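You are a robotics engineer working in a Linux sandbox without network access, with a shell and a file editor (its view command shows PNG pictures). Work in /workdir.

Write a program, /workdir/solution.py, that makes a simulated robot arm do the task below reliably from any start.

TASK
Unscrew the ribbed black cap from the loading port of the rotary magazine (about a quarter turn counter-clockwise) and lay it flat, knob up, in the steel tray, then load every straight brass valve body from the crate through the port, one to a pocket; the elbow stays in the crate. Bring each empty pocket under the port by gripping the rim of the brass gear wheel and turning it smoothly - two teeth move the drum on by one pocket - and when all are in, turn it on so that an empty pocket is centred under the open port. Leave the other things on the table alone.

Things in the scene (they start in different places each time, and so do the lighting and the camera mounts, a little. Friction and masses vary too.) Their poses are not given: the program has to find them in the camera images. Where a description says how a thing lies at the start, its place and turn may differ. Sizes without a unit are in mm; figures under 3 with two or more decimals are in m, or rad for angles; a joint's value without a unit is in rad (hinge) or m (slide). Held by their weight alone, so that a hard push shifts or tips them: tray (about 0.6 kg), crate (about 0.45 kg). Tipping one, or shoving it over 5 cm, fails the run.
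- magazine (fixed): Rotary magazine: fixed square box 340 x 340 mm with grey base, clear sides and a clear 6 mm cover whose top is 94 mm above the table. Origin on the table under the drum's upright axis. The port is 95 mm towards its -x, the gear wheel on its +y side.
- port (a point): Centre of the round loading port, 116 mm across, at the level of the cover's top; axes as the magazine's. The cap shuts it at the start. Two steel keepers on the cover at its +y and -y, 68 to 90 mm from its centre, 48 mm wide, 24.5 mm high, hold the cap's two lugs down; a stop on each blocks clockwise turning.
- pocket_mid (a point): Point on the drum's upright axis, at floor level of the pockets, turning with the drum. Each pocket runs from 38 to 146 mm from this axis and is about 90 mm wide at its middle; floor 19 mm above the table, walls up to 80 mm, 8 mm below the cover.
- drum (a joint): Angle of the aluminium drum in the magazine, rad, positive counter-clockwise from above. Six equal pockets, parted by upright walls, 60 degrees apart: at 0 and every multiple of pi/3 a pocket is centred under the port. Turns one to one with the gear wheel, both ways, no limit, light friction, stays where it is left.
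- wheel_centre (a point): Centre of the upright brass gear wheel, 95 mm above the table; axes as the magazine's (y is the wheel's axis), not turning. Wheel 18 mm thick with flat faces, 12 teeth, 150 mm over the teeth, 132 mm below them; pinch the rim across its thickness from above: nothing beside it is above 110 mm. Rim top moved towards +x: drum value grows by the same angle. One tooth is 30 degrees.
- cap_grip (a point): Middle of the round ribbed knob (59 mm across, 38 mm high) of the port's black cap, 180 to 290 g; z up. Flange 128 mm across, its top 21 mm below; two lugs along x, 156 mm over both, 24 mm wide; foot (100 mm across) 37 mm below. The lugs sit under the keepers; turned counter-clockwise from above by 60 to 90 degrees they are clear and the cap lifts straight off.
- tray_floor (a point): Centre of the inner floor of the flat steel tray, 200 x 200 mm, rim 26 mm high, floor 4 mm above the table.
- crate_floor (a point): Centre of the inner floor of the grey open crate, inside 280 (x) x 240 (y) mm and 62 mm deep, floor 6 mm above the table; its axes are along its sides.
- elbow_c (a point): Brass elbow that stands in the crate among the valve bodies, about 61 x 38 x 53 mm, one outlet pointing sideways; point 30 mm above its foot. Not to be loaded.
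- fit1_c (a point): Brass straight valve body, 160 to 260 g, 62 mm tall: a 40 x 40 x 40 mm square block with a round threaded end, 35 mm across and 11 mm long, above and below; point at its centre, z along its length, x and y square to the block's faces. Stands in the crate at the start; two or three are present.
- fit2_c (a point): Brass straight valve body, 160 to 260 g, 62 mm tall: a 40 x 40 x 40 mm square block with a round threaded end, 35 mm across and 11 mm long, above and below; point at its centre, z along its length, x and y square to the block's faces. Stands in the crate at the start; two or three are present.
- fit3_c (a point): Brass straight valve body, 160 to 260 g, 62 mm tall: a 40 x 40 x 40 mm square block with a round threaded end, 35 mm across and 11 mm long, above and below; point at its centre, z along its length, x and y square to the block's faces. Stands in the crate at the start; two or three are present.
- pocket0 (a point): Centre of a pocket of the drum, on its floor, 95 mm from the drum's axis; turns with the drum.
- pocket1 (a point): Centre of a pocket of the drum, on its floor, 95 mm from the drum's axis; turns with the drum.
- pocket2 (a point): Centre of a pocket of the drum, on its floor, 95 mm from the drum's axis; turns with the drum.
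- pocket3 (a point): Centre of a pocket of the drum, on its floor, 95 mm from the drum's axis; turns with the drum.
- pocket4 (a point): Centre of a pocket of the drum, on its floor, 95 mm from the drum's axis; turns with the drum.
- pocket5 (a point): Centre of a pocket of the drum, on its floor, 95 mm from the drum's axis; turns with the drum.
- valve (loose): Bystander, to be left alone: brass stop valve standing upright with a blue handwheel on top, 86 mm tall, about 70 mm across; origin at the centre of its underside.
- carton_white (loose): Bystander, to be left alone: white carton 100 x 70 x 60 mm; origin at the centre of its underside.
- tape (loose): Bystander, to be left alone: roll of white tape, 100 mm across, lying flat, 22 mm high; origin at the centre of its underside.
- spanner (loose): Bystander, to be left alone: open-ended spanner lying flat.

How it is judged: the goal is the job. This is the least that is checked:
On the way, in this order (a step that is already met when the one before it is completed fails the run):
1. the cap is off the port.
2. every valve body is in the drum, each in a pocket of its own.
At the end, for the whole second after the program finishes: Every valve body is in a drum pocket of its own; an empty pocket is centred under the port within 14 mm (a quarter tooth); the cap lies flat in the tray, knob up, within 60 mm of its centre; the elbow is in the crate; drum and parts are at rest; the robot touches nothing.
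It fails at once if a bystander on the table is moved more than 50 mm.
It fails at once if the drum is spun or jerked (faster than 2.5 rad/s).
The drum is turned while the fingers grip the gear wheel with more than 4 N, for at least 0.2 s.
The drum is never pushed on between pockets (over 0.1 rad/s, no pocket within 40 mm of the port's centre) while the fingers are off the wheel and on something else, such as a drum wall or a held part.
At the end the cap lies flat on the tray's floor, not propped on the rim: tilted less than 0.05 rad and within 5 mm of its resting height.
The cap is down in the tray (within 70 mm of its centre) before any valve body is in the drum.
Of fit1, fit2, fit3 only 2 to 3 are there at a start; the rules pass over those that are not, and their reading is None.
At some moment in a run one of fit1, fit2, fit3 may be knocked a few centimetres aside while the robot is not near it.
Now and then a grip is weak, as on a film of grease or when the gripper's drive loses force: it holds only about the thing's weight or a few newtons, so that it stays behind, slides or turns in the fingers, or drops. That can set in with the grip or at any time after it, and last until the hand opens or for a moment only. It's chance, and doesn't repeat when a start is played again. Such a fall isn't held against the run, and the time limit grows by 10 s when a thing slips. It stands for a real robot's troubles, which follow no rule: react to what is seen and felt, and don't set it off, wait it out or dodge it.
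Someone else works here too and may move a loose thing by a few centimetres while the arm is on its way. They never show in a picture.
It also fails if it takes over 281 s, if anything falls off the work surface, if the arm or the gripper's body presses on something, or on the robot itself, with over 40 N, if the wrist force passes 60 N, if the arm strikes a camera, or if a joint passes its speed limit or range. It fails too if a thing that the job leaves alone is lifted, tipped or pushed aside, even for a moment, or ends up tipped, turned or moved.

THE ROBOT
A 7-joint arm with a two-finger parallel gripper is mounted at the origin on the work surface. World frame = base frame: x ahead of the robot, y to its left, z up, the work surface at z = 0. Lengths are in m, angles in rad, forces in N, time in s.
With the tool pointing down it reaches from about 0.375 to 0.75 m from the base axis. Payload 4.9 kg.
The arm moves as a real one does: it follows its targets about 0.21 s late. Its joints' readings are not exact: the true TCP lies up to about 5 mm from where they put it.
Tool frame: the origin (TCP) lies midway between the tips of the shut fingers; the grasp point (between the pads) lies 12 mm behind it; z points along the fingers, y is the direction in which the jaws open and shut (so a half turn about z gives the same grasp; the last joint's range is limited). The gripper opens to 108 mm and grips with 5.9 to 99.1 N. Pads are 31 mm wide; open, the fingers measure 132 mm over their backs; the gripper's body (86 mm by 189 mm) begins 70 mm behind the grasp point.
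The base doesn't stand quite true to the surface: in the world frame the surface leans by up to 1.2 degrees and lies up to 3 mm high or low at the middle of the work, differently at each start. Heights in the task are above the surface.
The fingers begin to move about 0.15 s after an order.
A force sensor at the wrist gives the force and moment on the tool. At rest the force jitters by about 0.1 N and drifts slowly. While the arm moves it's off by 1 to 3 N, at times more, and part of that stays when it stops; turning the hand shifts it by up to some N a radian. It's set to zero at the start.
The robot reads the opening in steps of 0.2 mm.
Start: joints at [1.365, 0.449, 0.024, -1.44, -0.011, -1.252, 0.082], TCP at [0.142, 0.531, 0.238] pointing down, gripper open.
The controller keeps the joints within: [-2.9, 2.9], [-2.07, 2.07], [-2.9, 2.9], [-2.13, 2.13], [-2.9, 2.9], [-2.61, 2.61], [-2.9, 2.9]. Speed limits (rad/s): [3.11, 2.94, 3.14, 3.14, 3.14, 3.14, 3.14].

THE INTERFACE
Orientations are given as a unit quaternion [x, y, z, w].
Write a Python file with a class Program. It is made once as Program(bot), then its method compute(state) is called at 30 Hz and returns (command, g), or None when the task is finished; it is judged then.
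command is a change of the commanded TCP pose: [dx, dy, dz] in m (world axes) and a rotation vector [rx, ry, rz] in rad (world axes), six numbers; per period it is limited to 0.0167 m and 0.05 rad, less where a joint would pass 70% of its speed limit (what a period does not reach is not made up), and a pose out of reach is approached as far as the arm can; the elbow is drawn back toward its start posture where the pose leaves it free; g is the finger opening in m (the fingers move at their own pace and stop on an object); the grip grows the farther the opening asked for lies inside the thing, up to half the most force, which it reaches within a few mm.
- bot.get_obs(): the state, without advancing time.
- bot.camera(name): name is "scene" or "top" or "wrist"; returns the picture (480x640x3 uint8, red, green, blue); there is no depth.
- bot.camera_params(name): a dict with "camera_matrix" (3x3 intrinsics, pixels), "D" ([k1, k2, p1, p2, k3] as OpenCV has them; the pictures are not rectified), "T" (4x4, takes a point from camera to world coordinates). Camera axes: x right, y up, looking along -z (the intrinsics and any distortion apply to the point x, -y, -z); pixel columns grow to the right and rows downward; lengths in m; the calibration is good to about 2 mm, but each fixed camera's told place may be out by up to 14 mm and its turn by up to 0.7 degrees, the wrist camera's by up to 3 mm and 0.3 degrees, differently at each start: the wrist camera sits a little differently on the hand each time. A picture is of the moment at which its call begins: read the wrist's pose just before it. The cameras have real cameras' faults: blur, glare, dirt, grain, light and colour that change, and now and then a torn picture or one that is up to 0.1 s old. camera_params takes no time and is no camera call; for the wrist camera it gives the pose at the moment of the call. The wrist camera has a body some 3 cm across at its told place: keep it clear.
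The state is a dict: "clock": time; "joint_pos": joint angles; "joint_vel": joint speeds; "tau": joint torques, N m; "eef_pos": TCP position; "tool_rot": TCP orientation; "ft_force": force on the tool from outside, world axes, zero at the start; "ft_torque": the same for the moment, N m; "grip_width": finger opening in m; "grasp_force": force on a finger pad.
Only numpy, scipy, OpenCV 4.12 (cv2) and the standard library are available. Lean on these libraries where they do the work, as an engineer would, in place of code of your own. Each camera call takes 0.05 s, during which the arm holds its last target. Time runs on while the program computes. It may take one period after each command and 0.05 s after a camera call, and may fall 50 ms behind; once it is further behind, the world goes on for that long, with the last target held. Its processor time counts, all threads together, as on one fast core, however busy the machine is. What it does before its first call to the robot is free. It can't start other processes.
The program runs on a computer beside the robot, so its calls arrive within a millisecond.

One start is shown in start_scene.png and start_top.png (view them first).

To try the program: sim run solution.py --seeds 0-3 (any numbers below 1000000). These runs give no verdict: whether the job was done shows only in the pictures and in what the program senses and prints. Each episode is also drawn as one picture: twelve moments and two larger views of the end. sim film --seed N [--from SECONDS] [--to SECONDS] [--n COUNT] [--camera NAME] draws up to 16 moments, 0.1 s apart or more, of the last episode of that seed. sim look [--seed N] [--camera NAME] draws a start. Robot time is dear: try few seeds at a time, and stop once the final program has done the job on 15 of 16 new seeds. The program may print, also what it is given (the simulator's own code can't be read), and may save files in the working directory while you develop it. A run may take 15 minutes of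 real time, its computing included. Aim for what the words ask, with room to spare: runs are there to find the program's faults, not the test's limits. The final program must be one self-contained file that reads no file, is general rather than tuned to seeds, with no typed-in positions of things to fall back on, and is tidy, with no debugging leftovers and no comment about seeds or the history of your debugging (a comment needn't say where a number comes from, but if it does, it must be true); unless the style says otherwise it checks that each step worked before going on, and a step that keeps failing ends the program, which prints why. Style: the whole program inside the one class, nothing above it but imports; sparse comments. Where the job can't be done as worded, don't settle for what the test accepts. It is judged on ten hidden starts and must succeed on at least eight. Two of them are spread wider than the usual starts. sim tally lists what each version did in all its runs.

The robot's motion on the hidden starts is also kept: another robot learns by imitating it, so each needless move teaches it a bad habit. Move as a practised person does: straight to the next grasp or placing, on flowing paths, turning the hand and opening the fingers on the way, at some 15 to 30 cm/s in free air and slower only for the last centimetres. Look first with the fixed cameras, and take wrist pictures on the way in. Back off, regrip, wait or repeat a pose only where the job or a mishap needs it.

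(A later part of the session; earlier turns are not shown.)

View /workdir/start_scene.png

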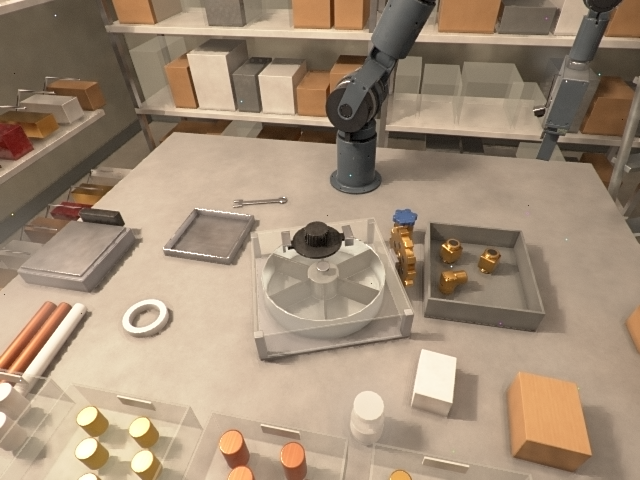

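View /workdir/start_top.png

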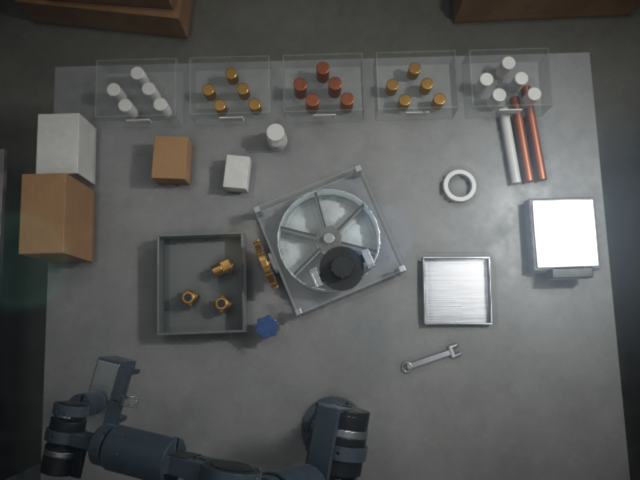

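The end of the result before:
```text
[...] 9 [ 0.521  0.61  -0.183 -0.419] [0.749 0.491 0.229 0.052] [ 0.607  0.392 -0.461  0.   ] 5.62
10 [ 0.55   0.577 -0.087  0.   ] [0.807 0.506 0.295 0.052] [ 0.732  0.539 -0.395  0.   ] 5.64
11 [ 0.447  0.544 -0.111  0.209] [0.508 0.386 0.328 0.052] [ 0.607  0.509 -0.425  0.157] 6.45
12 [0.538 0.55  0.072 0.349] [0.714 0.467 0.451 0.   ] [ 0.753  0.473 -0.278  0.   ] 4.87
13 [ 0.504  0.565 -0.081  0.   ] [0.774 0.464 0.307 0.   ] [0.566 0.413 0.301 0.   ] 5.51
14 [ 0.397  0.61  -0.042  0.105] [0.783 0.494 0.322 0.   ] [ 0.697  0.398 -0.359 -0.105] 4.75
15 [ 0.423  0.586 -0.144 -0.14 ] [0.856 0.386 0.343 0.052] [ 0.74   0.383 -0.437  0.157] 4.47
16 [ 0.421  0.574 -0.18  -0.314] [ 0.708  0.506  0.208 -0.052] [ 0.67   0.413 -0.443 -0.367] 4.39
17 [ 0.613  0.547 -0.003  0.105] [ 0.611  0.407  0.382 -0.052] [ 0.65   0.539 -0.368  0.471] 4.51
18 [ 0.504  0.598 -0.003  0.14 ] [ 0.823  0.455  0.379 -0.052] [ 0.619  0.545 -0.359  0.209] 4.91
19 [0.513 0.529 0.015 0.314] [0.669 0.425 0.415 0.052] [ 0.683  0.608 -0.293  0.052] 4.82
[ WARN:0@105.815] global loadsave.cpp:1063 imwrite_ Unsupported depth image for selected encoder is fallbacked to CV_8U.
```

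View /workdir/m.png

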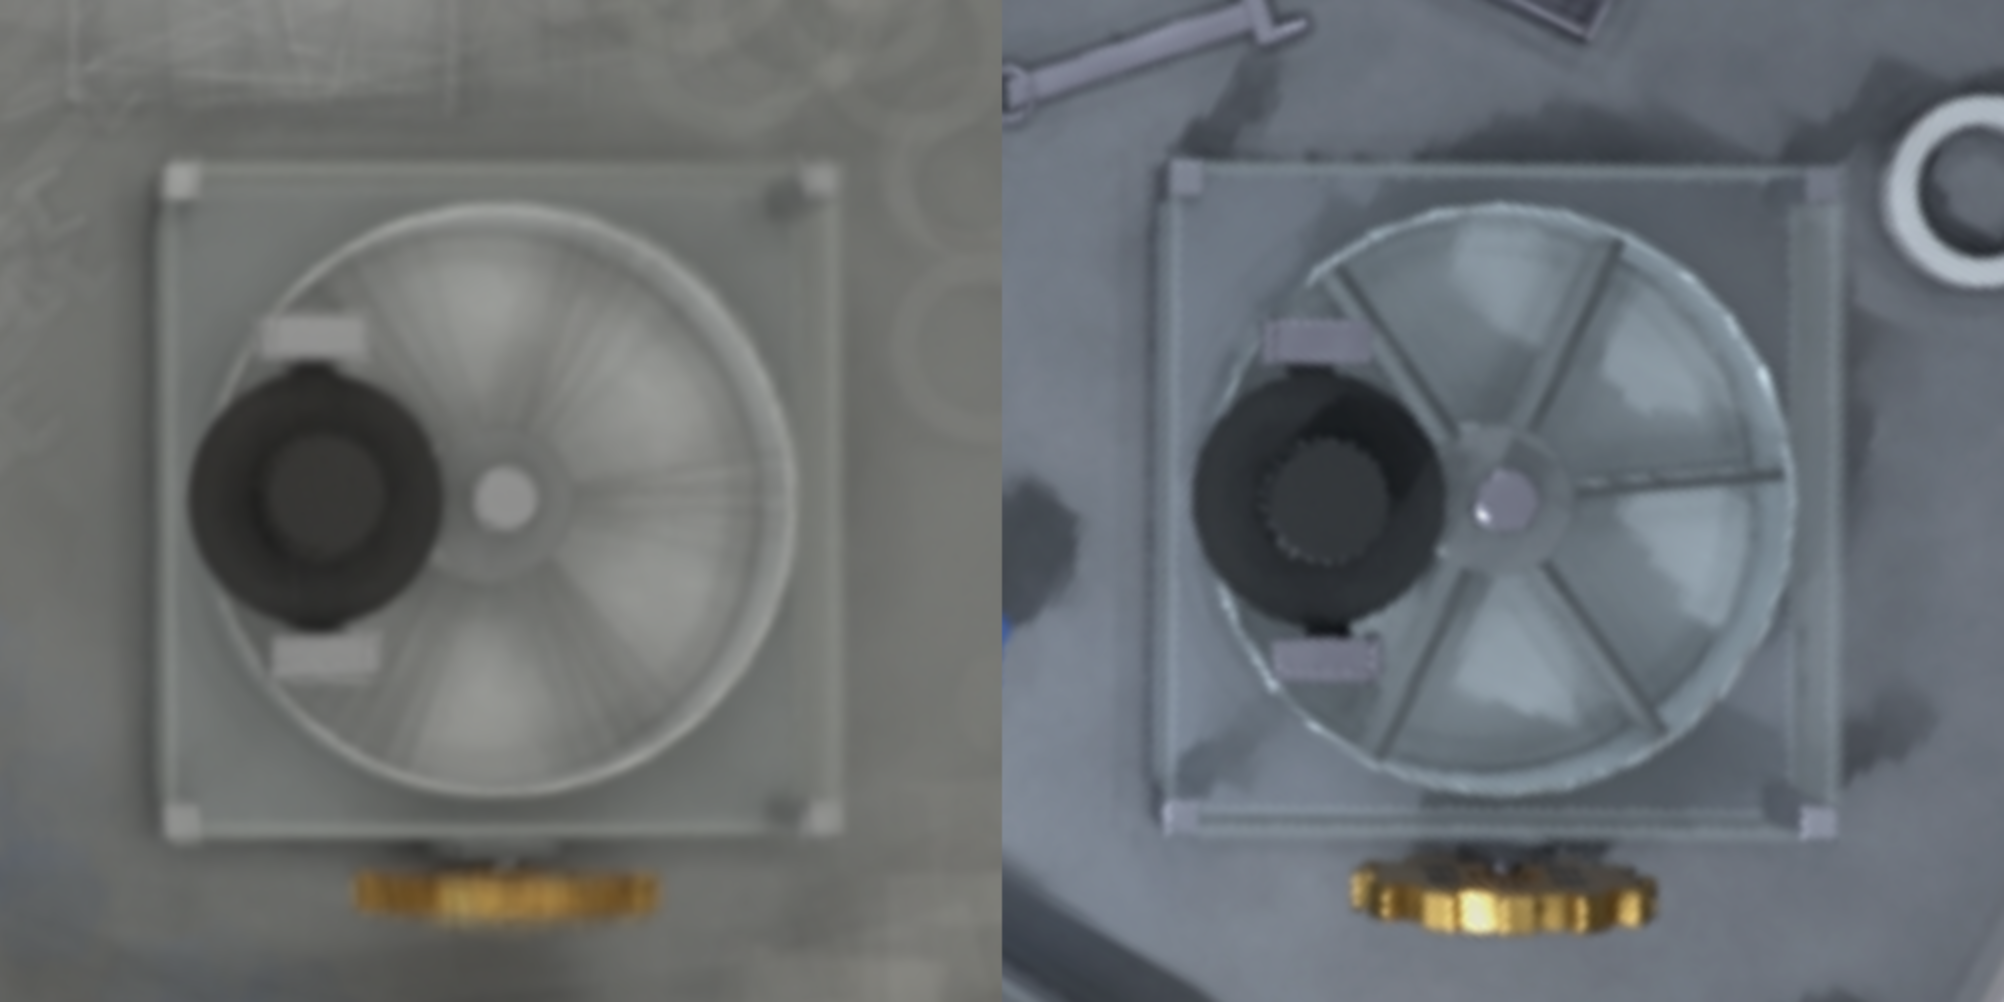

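```bash
cd /workdir; cat > fly.py <<'E'
import numpy as np, cv2, pickle, time, os
from scipy.spatial.transform import Rotation as R
class Program:
    def __init__(s,bot):
        s.bot=bot;s.gen=None;s.log=[];s.pics=[]
        s.co=pickle.load(open('coarse.pkl','rb'))
        T=bot.camera_params('top')['T']
        s.i=int(np.argmin([np.abs(pickle.load(open('d/g%03d.pkl'%i,'rb'))['top_p']['T']-T).max() for i in range(20)]))
    def rot(s,q): return R.from_euler('ZYX',[q[3],q[4],np.pi])
    def snap(s,n,tag):
        st=s.bot.get_obs();p=s.bot.camera_params(n);im=s.bot.camera(n);s.pics.append(dict(n=n,tag=tag,st=st,p=p,im=im))
    def go(s,q,tag,g=None):
        q=np.array(q,float);q0=s.q.copy();d=q-q0;T=max(np.linalg.norm(d[:3])/.2,np.abs(d[3:]).max()/.8,.6);n=int(T*30)
        if g is not None:s.g=g
        for k in range(1,n+12):
            u=min(k/n,1);s.q=q0+d*u*u*(3-2*u)
            if k%9==0:s.snap('wrist',tag)
            yield
        for n in('wrist','top','scene'):s.snap(n,tag+'_end')
    def run(s):
        m,c,t=s.co[s.i];ps=m[3];ax=np.array([np.cos(ps),np.sin(ps)]);ay=np.array([-ax[1],ax[0]]);M=np.array(m[1:3])
        port=M-.095*ax;wh=M+.197*ay
        yield from s.go([*port,.26,ps,0],'cap')
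        yield from s.go([*port,.18,ps,0],'cap2',.085)
        yield from s.go([*t[1:3],.18,ps+1.4,0],'tray')
        yield from s.go([*wh,.26,ps,0],'wheel',.05)
        yield from s.go([*wh,.2,ps,0],'wheel2')
        yield from s.go([*(wh-.03*ax),.2,ps,-.55],'tilt-')
        yield from s.go([*(wh+.03*ax),.2,ps,.55],'tilt+')
        yield from s.go([*c[1:3],.22,ps+.7,0],'crate',.066)
        yield from s.go([*c[1:3],.11,ps+.7,0],'crate2')
        yield from s.go([*c[1:3],.22,ps+.7,0],'up',0)
        yield from s.go([*port,.2,ps+1.57,0],'port',.04)
    def compute(s,st):
        if s.gen is None:
            s.q=np.r_[st['eef_pos'],R.from_quat(st['tool_rot']).as_euler('ZYX')[0],0];s.p=st['eef_pos'].copy();s.R=R.from_quat(st['tool_rot']);s.g=.108;s.gen=s.run()
        try:next(s.gen)
        except StopIteration:
            pickle.dump((s.log,s.pics),open('d/f%03d.pkl'%s.i,'wb'));return None
        c=np.r_[s.q[:3]-s.p,(s.rot(s.q)*s.R.inv()).as_rotvec()];s.p=s.q[:3].copy();s.R=s.rot(s.q)
        s.log.append((st,s.q.copy(),s.g,s.bot.get_obs()['clock']))
        return c,s.g
E
sim run fly.py --seeds 1,4; ls d pics
```

```text
seed 1: stopped at 24.95 s: the program stopped with an error, or used up its computing time (24.95 s, 0.05 s of it while the program computed)
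  peaks (forces smoothed over 0.04 s; joint_speed as a share of its limit): {'wrist_N': 1.5, 'joint_speed': 0.53}
  printed:
    Traceback (most recent call last):
      File "/workdir/fly.py", line 37, in compute
        try:next(s.gen)
            ~~~~^^^^^^^
    StopIteration
    
    During handling of the above exception, another exception occurred:
    
    Traceback (most recent call last):
      File "/workdir/fly.py", line 39, in compute
        pickle.dump((s.log,s.pics),open('d/f%03d.pkl'%s.i,'wb'));return None
        ~~~~~~~~~~~^^^^^^^^^^^^^^^^^^^^^^^^^^^^^^^^^^^^^^^^^^^^^
    OSError: [Errno 27] File too large
seed 4: stopped at 24.00 s: the program stopped with an error, or used up its computing time (24.0 s)
  peaks (forces smoothed over 0.04 s; joint_speed as a share of its limit): {'wrist_N': 1.5, 'joint_speed': 0.52}
  printed:
    Traceback (most recent call last):
      File "/workdir/fly.py", line 37, in compute
        try:next(s.gen)
            ~~~~^^^^^^^
    StopIteration
    
    During handling of the above exception, another exception occurred:
    
    Traceback (most recent call last):
      File "/workdir/fly.py", line 39, in compute
        pickle.dump((s.log,s.pics),open('d/f%03d.pkl'%s.i,'wb'));return None
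        ~~~~~~~~~~~^^^^^^^^^^^^^^^^^^^^^^^^^^^^^^^^^^^^^^^^^^^^^
    OSError: [Errno 27] File too large
seed 1 drawn, picture: /workdir/pics/film_22_1.png
seed 4 drawn, picture: /workdir/pics/film_22_4.png
2 run
d:
f002.pkl
f005.pkl
g000.pkl
g001.pkl
g002.pkl
g003.pkl
g004.pkl
g005.pkl
g006.pkl
g007.pkl
g008.pkl
g009.pkl
g010.pkl
g011.pkl
g012.pkl
g013.pkl
g014.pkl
g015.pkl
g016.pkl
g017.pkl
g018.pkl
g019.pkl

pics:
film_22_1.png
film_22_4.png
```

```bash
cd /workdir; ls -la d/f*; cat > salv.py <<'E'
import pickle,io
for i in (2,5):
    u=pickle._Unpickler(open('d/f%03d.pkl'%i,'rb'))
    try:u.load()
    except Exception as e:print(repr(e))
    m=u.memo.values()
    pics=[v for v in m if isinstance(v,dict) and 'tag' in v and 'im' in v]
    log=[v for v in m if isinstance(v,list) and len(v)>300][0]
    print(len(log),len(pics),pics[-1]['tag']);pickle.dump((log,pics),open('d/s%03d.pkl'%i,'wb'))
E
python3 salv.py
```

View /workdir/pics/film_22_1.png

```text
-rw-r--r-- 1 agent agent 67108864 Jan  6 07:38 d/f002.pkl
-rw-r--r-- 1 agent agent 67108864 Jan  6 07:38 d/f005.pkl
EOFError()
603 72 crate_end
EOFError()
579 72 crate2
```

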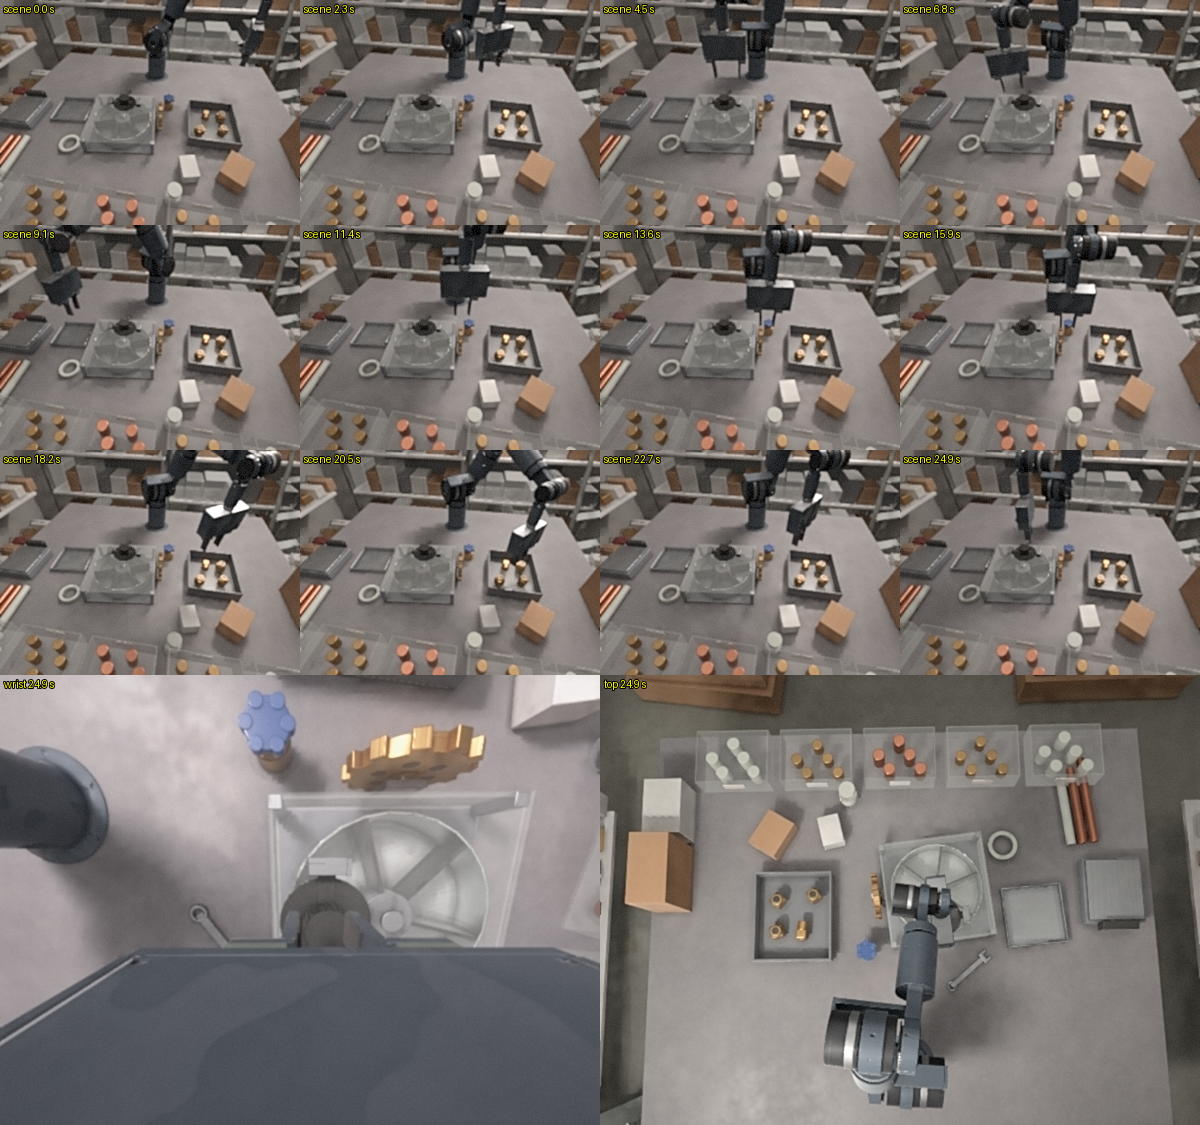

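```bash
cd /workdir; rm d/f00*; cat > an.py <<'E'
import pickle,numpy as np,cv2
from scipy.spatial.transform import Rotation as R
np.set_printoptions(precision=3,suppress=True,linewidth=200)
ims=[]
for i in (2,5):
    log,pics=pickle.load(open('d/s%03d.pkl'%i,'rb'))
    w=[p for p in pics if p['n']=='wrist']
    sel=[k for k,p in enumerate(w) if p['tag'] in('cap_end','cap2_end','tray_end','wheel_end','wheel2_end','crate_end')]
    sel=[5,7]+sel+[sel[-1]-3]
    for k in sel:
        im=w[k]['im'][:320,:,::-1].copy();cv2.putText(im,w[k]['tag']+' %.2f'%w[k]['st']['eef_pos'][2],(5,315),0,.5,(0,255,255));ims.append(im)
    t=np.array([l[0]['clock'] for l in log]);tc=np.array([l[3] for l in log]);P=np.array([l[0]['eef_pos'] for l in log]);Q=np.array([l[1] for l in log])
    for lag in(.15,.18,.21,.24,.27):
        e=P-np.array([np.interp(t-lag,tc,Q[:,j]) for j in range(3)]).T;print(lag,np.abs(e).max(0),e.std(0))
    print(np.diff(t)[:30])
    J=np.array([l[0]['joint_pos'] for l in log]);print(J.min(0),J.max(0))
    for k in range(len(log)-1):
        if k>10 and np.all(Q[k]==Q[k-10]) and np.any(Q[k+1]!=Q[k]):
            s=log[k][0];print(k,(P[k]-Q[k,:3])*1e3,R.from_quat(s['tool_rot']).as_euler('ZYX')[:2]-Q[k,3:],s['ft_force'],s['ft_torque'],s['joint_pos'])
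    G=np.array([[l[0]['grip_width'],l[2]] for l in log]);k=np.argmax(G[:,1]==.05);print(G[k:k+25,0])
cv2.imwrite('m.png',np.vstack([np.hstack(ims[i:i+3]) for i in range(0,18,3)]))
E
python3 an.py
```

View /workdir/m.png

```text
0.15 [0.01  0.026 0.02 ] [0.003 0.011 0.004]
0.18 [0.007 0.018 0.013] [0.002 0.008 0.003]
0.21 [0.004 0.011 0.008] [0.001 0.004 0.002]
0.24 [0.004 0.006 0.006] [0.001 0.002 0.001]
0.27 [0.007 0.013 0.011] [0.002 0.005 0.002]
[0.033 0.033 0.033 0.033 0.033 0.033 0.033 0.033 0.083 0.033 0.033 0.033 0.033 0.033 0.033 0.033 0.033 0.083 0.033 0.033 0.033 0.033 0.033 0.033 0.033 0.033 0.083 0.033 0.033 0.033]
[-0.737  0.138 -0.511 -2.123 -0.119 -2.019 -2.108] [ 1.365  0.981  0.148 -0.691  0.148 -0.268  0.35 ]
115 [0.369 0.696 0.062] [ 0.001 -0.   ] [-0.399  0.066  0.082] [-0.034 -0.027  0.002] [ 0.151  0.353 -0.371 -1.578  0.133 -1.236 -0.349]
144 [0.125 0.344 0.405] [-0.  0.] [-0.301  0.483 -0.127] [-0.039 -0.022 -0.004] [ 0.078  0.404 -0.273 -1.729  0.125 -1.026 -0.343]
207 [0.2   0.872 0.481] [-0.002 -0.   ] [-0.092  0.265  0.35 ] [-0.035 -0.005  0.004] [-0.737  0.642  0.135 -1.273 -0.085 -1.232 -2.103]
298 [-0.114  0.147  0.142] [ 0.001 -0.001] [ 0.075 -0.217  0.121] [-0.022 -0.017 -0.003] [ 0.309  0.424 -0.046 -1.424  0.02  -1.293  0.156]
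327 [0.109 0.556 0.774] [-0.    -0.001] [-0.365  0.492  0.298] [-0.031 -0.017 -0.005] [ 0.303  0.467 -0.037 -1.529  0.019 -1.145  0.158]
358 [ 0.202  1.221 -0.208] [0.002 0.008] [-0.177  0.104 -0.298] [-0.091  0.678  0.013] [ 0.836  0.252 -0.502 -2.121 -0.07  -0.274  0.335]
410 [0.092 0.274 0.116] [0.    0.001] [-0.25  -0.095  0.224] [ 0.04  -0.709 -0.002] [ 0.194  0.981  0.109 -0.692  0.001 -2.015  0.176]
462 [ 0.86  -0.855 -0.308] [-0.002  0.006] [ 0.09  -0.282  0.252] [-0.002 -0.016  0.001] [ 0.65   0.559  0.144 -1.307 -0.08  -1.287 -0.007]
491 [0.561 0.467 1.621] [-0.     0.002] [-0.192  0.26  -0.222] [-0.022 -0.02   0.007] [ 0.678  0.662  0.097 -1.448 -0.069 -1.038 -0.014]
520 [-0.069  0.384 -1.603] [0.    0.005] [-0.318  0.208  0.228] [-0.003 -0.012  0.007] [ 0.676  0.566  0.105 -1.299 -0.058 -1.284 -0.024]
[0.085 0.085 0.085 0.085 0.085 0.084 0.082 0.079 0.075 0.064 0.06  0.055 0.053 0.051 0.051 0.05  0.05  0.05  0.05  0.05  0.05  0.05  0.05  0.05  0.05 ]
0.15 [0.012 0.026 0.02 ] [0.004 0.011 0.004]
0.18 [0.009 0.018 0.014] [0.003 0.007 0.003]
0.21 [0.006 0.011 0.009] [0.002 0.004 0.002]
0.24 [0.004 0.006 0.007] [0.001 0.002 0.001]
0.27 [0.007 0.013 0.012] [0.002 0.005 0.002]
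[0.033 0.033 0.033 0.033 0.033 0.033 0.033 0.033 0.083 0.033 0.033 0.033 0.033 0.033 0.033 0.033 0.033 0.083 0.033 0.033 0.033 0.033 0.033 0.033 0.033 0.033 0.083 0.033 0.033 0.033]
[-0.686  0.115 -0.6   -2.125 -0.159 -1.993 -2.018] [ 1.365  0.96   0.215 -0.764  0.147 -0.307  0.328]
114 [0.365 0.505 0.04 ] [ 0.001 -0.   ] [0.312 0.334 0.27 ] [-0.033 -0.034 -0.003] [ 0.175  0.321 -0.406 -1.626  0.133 -1.222 -0.364]
143 [0.102 0.215 0.318] [-0.  0.] [ 0.208  0.395 -0.092] [-0.016 -0.027  0.001] [ 0.093  0.375 -0.302 -1.779  0.129 -1.008 -0.363]
207 [-0.025  0.342  0.664] [-0.001  0.   ] [0.441 0.638 0.215] [-0.011 -0.014  0.006] [-0.686  0.821  0.215 -0.93  -0.159 -1.403 -2.015]
299 [-0.035 -0.042 -0.077] [ 0.001 -0.   ] [0.393 0.454 0.22 ] [-0.017 -0.029 -0.002] [ 0.333  0.385 -0.07  -1.486  0.028 -1.272  0.154]
328 [0.093 0.355 0.667] [-0. -0.] [0.208 0.945 0.539] [-0.008 -0.027  0.   ] [ 0.325  0.43  -0.059 -1.59   0.028 -1.121  0.155]
359 [ 0.82   1.727 -1.413] [0.002 0.035] [0.187 0.493 0.468] [-0.081  0.635  0.004] [ 0.929  0.248 -0.59  -2.124  0.003 -0.312  0.279]
411 [ 0.84   0.689 -1.155] [-0.001  0.028] [0.274 0.197 0.488] [ 0.05  -0.739 -0.001] [ 0.218  0.96   0.031 -0.765  0.057 -1.989  0.148]
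448 [ 0.964 -0.477 -1.606] [-0.007  0.036] [ 0.52  -0.001 -0.616] [ 0.019 -0.079  0.002] [ 0.445  0.685  0.125 -1.089 -0.087 -1.408 -0.239]
477 [1.375 0.873 0.542] [-0.003  0.032] [0.01  0.304 0.182] [ 0.022 -0.054  0.008] [ 0.457  0.768  0.098 -1.245 -0.082 -1.163 -0.24 ]
506 [ 0.763  0.743 -2.658] [-0.003  0.034] [ 0.369 -0.08   0.191] [ 0.006 -0.049  0.003] [ 0.448  0.685  0.122 -1.091 -0.084 -1.403 -0.242]
[0.085 0.085 0.085 0.085 0.085 0.084 0.082 0.079 0.075 0.064 0.06  0.055 0.053 0.051 0.051 0.05  0.05  0.05  0.05  0.05  0.05  0.05  0.05  0.05  0.05 ]
```

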